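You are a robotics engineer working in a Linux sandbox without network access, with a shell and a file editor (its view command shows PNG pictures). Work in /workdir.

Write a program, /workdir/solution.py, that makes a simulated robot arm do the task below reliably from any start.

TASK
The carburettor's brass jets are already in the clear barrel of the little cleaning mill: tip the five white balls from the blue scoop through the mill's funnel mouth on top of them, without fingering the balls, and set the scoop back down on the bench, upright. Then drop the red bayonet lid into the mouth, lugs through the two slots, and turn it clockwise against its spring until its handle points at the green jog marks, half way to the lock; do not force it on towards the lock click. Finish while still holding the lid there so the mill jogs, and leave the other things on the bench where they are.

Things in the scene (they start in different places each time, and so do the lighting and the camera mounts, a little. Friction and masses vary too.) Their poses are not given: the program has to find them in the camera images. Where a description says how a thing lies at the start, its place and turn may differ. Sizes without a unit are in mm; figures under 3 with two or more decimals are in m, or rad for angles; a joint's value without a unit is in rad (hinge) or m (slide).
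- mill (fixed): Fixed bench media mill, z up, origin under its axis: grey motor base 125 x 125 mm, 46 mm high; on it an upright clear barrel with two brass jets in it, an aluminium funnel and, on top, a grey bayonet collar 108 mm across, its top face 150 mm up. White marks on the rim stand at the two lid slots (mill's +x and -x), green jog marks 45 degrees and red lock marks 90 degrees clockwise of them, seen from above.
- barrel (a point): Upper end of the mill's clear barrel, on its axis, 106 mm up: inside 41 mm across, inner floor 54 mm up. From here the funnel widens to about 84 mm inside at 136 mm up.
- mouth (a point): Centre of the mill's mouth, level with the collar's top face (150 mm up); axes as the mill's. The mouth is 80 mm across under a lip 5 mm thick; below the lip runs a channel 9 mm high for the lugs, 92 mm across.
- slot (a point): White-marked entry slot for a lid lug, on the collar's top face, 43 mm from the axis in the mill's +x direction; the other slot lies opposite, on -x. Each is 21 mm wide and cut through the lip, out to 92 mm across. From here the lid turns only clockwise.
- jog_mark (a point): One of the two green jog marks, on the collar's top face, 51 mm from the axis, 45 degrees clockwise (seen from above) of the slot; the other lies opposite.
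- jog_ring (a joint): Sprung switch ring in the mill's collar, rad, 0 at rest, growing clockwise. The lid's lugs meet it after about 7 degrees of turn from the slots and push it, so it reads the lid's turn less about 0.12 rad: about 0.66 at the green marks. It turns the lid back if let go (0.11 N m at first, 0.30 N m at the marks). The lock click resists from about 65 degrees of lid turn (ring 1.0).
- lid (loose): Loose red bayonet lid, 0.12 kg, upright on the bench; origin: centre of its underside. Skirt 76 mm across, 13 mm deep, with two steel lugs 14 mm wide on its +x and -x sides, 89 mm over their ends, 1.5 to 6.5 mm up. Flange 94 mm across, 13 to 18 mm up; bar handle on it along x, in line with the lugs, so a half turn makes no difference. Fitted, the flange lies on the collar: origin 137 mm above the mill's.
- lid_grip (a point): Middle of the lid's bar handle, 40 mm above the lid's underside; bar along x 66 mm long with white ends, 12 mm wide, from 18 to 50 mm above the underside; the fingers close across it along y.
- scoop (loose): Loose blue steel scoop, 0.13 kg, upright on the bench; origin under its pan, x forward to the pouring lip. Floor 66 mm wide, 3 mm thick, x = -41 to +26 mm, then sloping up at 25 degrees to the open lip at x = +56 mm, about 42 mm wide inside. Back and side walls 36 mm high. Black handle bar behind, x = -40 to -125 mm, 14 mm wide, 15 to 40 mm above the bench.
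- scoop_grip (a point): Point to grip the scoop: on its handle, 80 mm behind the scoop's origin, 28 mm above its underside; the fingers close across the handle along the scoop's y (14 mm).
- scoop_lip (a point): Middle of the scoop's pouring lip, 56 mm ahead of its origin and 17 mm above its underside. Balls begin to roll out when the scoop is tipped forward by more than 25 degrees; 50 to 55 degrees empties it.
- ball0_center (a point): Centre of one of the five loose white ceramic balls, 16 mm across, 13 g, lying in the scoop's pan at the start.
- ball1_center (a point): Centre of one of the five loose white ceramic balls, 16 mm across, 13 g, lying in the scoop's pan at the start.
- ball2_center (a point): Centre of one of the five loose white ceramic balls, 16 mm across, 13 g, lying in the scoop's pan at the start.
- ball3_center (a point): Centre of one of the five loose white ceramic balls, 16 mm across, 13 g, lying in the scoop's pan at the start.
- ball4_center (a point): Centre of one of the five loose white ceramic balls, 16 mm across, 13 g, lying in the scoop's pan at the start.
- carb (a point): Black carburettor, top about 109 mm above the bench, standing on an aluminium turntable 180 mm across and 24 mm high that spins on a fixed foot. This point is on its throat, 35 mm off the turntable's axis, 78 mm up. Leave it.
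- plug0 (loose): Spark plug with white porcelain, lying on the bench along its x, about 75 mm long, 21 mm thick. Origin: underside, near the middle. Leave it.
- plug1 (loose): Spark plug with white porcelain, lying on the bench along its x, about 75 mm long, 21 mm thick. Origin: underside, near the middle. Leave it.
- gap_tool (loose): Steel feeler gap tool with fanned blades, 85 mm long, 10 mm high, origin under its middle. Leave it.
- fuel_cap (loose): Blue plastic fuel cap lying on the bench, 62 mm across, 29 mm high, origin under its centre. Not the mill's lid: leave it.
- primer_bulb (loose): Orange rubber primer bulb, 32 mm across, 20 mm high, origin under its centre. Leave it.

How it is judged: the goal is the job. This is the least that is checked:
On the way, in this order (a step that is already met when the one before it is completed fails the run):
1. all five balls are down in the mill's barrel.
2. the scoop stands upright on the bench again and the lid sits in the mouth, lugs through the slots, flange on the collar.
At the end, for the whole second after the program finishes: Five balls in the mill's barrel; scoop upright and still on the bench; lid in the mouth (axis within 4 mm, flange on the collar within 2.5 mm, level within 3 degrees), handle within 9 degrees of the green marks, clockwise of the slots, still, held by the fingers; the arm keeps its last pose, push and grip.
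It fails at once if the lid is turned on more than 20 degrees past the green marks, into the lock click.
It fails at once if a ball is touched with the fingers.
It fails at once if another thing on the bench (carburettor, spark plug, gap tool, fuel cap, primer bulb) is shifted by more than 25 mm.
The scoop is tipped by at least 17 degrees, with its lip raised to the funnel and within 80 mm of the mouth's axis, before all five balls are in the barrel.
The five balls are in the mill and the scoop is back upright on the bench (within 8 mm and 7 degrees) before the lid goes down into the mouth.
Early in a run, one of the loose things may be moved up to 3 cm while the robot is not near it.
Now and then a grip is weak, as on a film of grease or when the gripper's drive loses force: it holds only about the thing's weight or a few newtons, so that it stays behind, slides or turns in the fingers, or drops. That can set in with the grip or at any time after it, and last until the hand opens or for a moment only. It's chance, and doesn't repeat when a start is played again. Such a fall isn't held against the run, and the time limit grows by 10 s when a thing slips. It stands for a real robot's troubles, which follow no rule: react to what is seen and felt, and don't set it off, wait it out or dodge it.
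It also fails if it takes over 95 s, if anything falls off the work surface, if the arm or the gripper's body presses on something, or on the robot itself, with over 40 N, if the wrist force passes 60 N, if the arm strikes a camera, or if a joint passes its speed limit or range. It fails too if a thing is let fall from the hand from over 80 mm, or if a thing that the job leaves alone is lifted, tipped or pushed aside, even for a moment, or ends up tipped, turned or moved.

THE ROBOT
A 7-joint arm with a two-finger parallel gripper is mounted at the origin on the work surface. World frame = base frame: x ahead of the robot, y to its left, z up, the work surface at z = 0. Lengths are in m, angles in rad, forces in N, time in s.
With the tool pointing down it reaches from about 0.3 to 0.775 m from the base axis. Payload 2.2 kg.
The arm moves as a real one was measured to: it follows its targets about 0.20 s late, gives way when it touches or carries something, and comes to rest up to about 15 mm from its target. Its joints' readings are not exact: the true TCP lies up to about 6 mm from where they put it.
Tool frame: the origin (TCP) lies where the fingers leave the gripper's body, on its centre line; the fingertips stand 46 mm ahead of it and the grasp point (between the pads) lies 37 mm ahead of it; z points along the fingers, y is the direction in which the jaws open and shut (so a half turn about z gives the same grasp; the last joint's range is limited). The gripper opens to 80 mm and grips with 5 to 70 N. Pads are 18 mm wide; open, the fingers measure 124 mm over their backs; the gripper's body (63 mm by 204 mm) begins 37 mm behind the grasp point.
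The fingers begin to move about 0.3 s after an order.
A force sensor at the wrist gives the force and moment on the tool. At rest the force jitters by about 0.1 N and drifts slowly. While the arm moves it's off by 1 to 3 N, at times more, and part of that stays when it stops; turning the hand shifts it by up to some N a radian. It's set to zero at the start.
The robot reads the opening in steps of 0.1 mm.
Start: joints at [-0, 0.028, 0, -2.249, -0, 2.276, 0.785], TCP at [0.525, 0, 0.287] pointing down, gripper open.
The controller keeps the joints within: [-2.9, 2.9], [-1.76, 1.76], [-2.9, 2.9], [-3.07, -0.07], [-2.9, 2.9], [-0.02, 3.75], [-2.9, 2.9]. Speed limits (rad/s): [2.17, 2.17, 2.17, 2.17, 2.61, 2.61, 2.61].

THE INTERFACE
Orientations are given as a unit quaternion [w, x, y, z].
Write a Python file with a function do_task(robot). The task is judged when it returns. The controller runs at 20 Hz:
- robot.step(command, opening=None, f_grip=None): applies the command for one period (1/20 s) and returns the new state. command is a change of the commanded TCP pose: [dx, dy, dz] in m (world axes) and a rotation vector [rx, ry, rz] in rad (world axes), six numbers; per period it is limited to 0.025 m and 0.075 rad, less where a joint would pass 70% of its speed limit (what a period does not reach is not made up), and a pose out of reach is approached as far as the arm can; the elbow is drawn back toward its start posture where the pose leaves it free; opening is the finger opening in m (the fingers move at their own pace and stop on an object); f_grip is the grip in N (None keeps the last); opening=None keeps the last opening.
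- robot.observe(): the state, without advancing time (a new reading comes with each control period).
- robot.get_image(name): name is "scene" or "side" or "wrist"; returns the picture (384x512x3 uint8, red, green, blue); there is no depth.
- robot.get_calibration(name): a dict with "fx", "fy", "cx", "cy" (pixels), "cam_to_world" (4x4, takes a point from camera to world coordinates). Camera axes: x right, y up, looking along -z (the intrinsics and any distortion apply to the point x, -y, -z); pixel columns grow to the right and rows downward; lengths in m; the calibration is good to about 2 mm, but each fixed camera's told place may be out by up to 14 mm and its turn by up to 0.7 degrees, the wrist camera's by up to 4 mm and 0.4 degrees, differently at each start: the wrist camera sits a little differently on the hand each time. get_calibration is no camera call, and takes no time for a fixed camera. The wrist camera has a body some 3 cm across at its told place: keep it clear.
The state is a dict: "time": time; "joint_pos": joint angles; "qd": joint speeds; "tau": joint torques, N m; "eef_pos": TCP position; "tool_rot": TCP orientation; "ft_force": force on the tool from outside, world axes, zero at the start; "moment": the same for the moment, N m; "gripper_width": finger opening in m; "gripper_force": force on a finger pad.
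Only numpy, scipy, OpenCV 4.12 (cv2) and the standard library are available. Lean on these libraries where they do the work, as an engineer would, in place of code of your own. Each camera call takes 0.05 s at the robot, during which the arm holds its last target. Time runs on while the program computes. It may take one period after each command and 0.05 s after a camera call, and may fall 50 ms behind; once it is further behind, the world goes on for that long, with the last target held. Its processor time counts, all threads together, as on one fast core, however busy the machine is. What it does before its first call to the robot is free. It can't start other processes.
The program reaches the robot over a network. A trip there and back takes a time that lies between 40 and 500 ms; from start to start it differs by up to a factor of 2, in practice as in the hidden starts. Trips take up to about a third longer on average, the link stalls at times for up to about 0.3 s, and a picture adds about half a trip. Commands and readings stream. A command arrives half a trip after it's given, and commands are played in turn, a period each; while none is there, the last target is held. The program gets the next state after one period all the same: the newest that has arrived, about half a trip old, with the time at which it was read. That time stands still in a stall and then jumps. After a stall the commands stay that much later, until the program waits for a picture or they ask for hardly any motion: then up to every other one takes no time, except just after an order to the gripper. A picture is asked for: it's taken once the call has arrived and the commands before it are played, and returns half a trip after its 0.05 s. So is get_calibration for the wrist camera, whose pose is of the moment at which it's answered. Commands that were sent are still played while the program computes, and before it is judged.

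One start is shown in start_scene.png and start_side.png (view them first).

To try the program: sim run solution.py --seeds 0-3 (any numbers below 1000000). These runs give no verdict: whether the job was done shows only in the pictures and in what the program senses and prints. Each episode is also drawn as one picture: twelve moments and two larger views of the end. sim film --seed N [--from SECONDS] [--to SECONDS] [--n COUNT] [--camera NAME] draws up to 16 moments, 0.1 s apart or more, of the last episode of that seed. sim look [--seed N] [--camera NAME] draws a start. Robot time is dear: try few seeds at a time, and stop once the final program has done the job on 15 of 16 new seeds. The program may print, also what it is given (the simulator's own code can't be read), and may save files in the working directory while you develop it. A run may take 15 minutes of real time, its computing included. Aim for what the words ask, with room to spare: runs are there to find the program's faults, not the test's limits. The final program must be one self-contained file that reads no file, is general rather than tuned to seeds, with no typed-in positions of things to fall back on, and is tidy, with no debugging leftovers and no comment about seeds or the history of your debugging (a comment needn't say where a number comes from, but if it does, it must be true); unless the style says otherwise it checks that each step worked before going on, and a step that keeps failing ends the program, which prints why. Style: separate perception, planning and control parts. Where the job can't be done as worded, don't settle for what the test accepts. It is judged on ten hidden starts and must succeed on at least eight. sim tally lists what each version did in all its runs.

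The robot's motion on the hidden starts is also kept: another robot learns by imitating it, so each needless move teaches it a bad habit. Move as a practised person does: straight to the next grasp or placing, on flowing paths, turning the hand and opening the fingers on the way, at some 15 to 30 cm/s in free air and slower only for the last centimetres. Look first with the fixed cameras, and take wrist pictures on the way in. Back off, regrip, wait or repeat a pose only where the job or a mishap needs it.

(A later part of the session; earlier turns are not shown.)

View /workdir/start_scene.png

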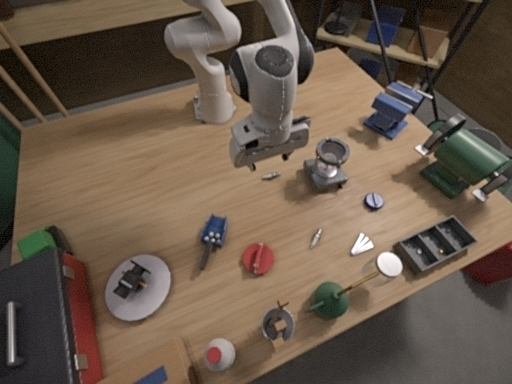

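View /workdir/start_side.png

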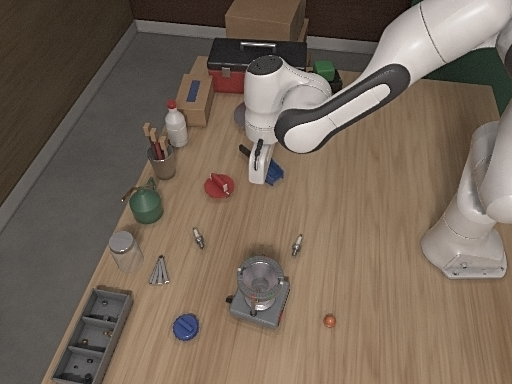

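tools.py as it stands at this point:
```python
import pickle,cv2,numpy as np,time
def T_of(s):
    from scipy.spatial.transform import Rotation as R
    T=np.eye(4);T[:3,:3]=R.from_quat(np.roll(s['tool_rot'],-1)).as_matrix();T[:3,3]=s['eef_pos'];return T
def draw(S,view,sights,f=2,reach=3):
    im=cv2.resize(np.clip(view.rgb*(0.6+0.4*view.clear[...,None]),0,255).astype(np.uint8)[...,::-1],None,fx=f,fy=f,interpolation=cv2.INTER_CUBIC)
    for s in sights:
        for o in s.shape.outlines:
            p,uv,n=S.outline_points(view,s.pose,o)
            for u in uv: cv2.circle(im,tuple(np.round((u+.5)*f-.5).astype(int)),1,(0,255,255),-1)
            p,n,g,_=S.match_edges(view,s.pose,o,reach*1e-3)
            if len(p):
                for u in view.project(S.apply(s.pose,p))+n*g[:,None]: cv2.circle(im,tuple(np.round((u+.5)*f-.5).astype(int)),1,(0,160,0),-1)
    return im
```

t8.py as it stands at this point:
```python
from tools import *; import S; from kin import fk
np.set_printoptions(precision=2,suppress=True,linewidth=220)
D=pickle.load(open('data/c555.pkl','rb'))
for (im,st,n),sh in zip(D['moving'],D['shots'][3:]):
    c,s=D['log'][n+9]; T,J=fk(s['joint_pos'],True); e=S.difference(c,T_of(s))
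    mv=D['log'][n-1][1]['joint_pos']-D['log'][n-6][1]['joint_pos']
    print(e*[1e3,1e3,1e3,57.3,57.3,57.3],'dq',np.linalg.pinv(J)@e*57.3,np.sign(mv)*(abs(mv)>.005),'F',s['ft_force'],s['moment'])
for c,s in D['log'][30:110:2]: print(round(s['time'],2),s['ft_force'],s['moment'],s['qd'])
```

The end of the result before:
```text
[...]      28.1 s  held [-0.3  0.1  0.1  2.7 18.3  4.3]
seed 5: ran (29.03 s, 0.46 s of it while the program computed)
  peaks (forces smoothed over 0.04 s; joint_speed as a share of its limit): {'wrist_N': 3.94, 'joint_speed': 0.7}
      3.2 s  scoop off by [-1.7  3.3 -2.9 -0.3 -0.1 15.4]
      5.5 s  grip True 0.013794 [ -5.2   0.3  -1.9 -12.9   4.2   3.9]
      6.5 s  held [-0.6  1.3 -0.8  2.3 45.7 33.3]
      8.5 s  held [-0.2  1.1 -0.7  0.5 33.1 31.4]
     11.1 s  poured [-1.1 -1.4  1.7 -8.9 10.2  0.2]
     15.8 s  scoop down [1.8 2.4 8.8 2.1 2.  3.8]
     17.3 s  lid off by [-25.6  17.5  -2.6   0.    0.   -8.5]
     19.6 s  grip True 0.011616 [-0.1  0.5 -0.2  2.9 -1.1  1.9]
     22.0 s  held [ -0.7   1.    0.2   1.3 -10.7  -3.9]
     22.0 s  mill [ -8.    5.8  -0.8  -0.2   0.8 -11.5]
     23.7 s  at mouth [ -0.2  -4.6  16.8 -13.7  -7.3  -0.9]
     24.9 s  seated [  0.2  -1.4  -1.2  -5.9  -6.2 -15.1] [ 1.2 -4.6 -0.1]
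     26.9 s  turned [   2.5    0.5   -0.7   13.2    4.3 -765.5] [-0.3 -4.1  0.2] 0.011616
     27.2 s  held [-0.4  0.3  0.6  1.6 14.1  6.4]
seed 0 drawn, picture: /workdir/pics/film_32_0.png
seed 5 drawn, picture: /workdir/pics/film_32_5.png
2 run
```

```bash
cd /workdir; cat > show.py <<'E'
import sys; from tools import *; import S
SH={s.name:s for s in (S.SCOOP,S.LID,S.MILL,S.COLLAR)}
ims=[]
for k in sys.argv[1:]:
    L=pickle.load(open(f'data/run{k}.pkl','rb'))
    for i,(n,im,st,j) in enumerate(L['shots']):
        if i<3: continue
        fits=[f for f in L['views'] if f[0]==i]
        v=S.View(im,L['cal'][n],fits[0][2][-1] if fits else np.eye(4),L['wood'][n])
        if n=='wrist' and fits: v.hide(v.camera@np.linalg.inv(L['mount']),S.finger_parts(st['gripper_width']))
        sg=[S.Sighting(SH[a],p,None) for f in fits for a,b,p,su,c in f[1]]
        o=draw(S,v,sg,1,1.5)
        cv2.putText(o,f"{k} t={st['time']:.1f} "+' '.join(f'{su:.2f}/{c}' for f in fits for a,b,p,su,c in f[1]),(5,378),0,.55,(255,255,255),1); ims.append(o)
    ims.append(L['end']['side'][...,::-1])
while len(ims)%4: ims.append(ims[0]*0)
cv2.imwrite('m.png',np.vstack([np.hstack(ims[i:i+4]) for i in range(0,len(ims),4)]))
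E
python3 show.py 0 5
```

View /workdir/m.png

View /workdir/pics/film_32_0.png

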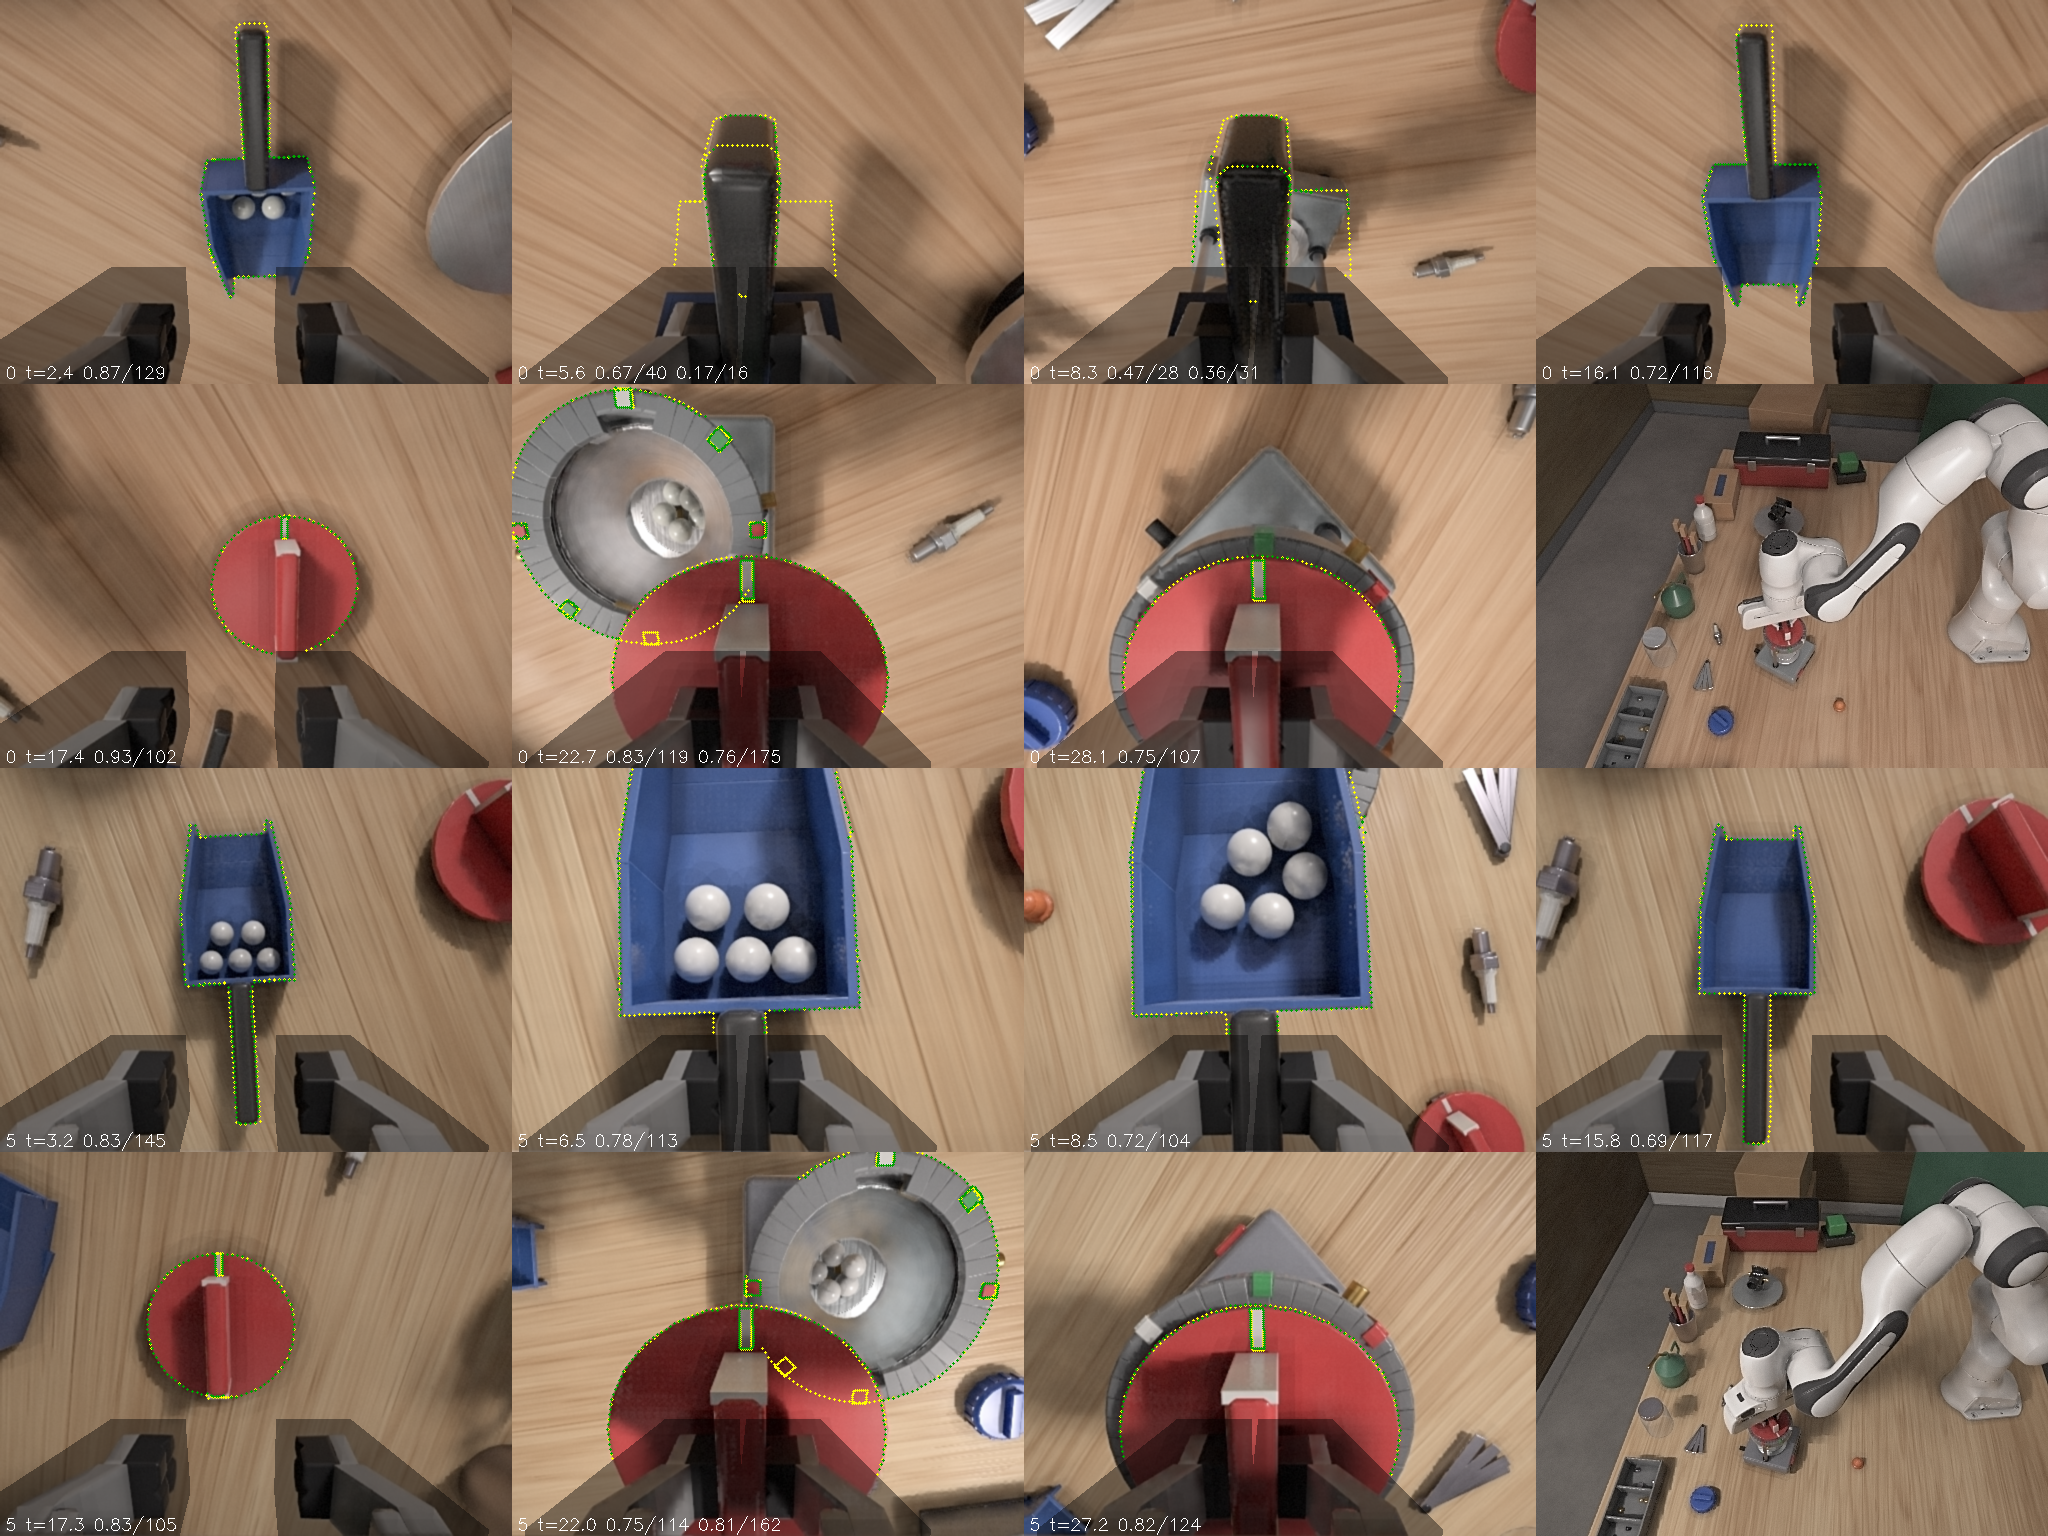

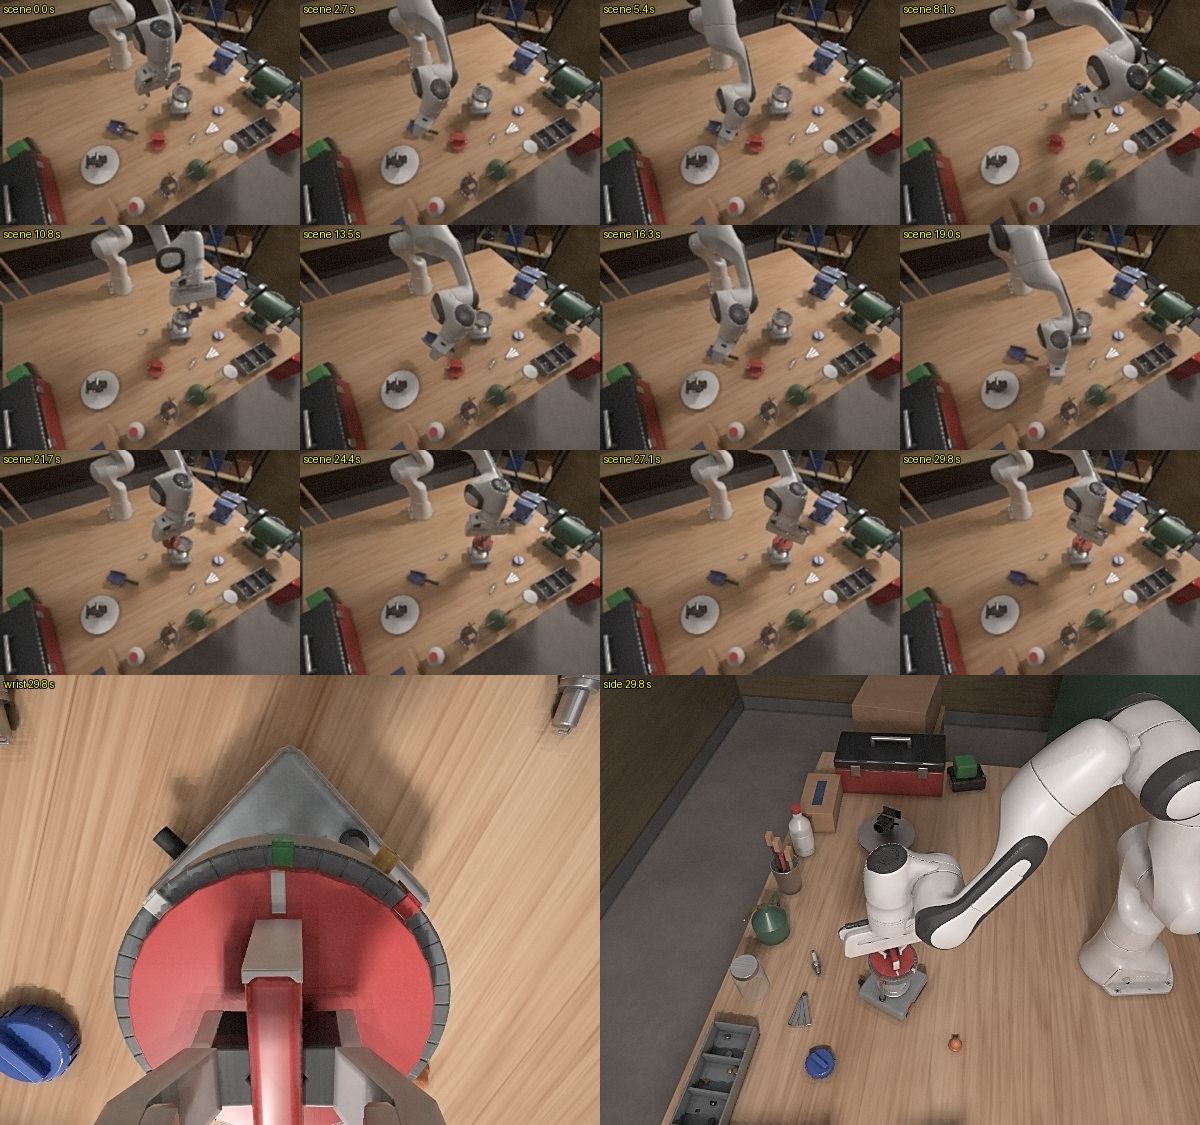

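```bash
cd /workdir; cat > plot.py <<'E'
import sys; from tools import *; import S
def panel(t,ys,lim,title,W=1800,H=170):
    im=np.full((H,W,3),255,np.uint8); X=lambda x:((x-t0)/(t1-t0)*W)
    for s in np.arange(np.ceil(t0),t1): cv2.line(im,(int(X(s)),0),(int(X(s)),H),(225,225,225)); cv2.putText(im,str(int(s)),(int(X(s)),H-3),0,.35,(0,0,0))
    Y=lambda y:(H*(lim[1]-y)/(lim[1]-lim[0])); cv2.line(im,(0,int(Y(0))),(W,int(Y(0))),(150,150,150))
    for y,c in zip(np.array(ys).T,[(0,0,220),(0,160,0),(220,0,0),(0,0,0)]): cv2.polylines(im,[np.c_[X(t),Y(y).clip(-5,H+5)].astype(np.int32)],False,c,1,cv2.LINE_AA)
    cv2.putText(im,f'{title} {lim}',(3,13),0,.5,(0,0,0)); im[-1]=0; return im
L=pickle.load(open(f'data/run{sys.argv[1]}.pkl','rb')); G=L['log']
t=np.array([g[0]['time'] for g in G]); t0,t1=(float(sys.argv[2]),float(sys.argv[3])) if len(sys.argv)>2 else (0,t[-1])
K=[S.kinematics(g[0]['joint_pos']) for g in G]
P=[panel(t,[k[0][:3,3]*1e3-[500,0,0] for k in K],(-300,350),'pos'),
 panel(t,[[np.linalg.norm((k[1]@g[0]['qd'])[:3])*100,np.linalg.norm((k[1]@g[0]['qd'])[3:])*20] for k,g in zip(K,G)],(0,40),'speed cm/s, 20*rad/s'),
 panel(t,[S.difference(k[0],g[1])[:3]*1e3 for k,g in zip(K,G)],(-10,10),'hand-goal mm'),
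 panel(t,[g[2][:3]*1e3 for g in G],(-8,8),'trim'),panel(t,[g[3][:3]*1e3 for g in G],(-10,10),'lead'),
 panel(t,[g[0]['ft_force'] for g in G],(-8,8),'force'),
 panel(t,[k[0][:3,:3].T@(g[0]['moment']-MH*np.cross(k[0][:3,2],[0,0,1])) for k,g in zip(K,G) for MH in [1.37]],(-.4,.4),'moment tool, less hand'),
 panel(t,[[g[0]['gripper_width']*1e3,g[0]['gripper_force']] for g in G],(0,85),'width, grip')]
cv2.imwrite('m.png',np.vstack(P))
E
python3 - <<'E'
from tools import *
D=pickle.load(open('data/c555.pkl','rb'))
A=np.concatenate([np.cross(T_of(s)[:3,2],[0,0,1]) for c,s in D['log']]);b=np.concatenate([s['moment'] for c,s in D['log']]);k=A@b/(A@A);print(k,(b-k*A).std())
import re;s=open('plot.py').read().replace('[1.37]',f'[{k:.3f}]');open('plot.py','w').write(s)
E
python3 plot.py 5
```

View /workdir/m.png

```text
-1.5367856900152186 0.030114933184642298
```

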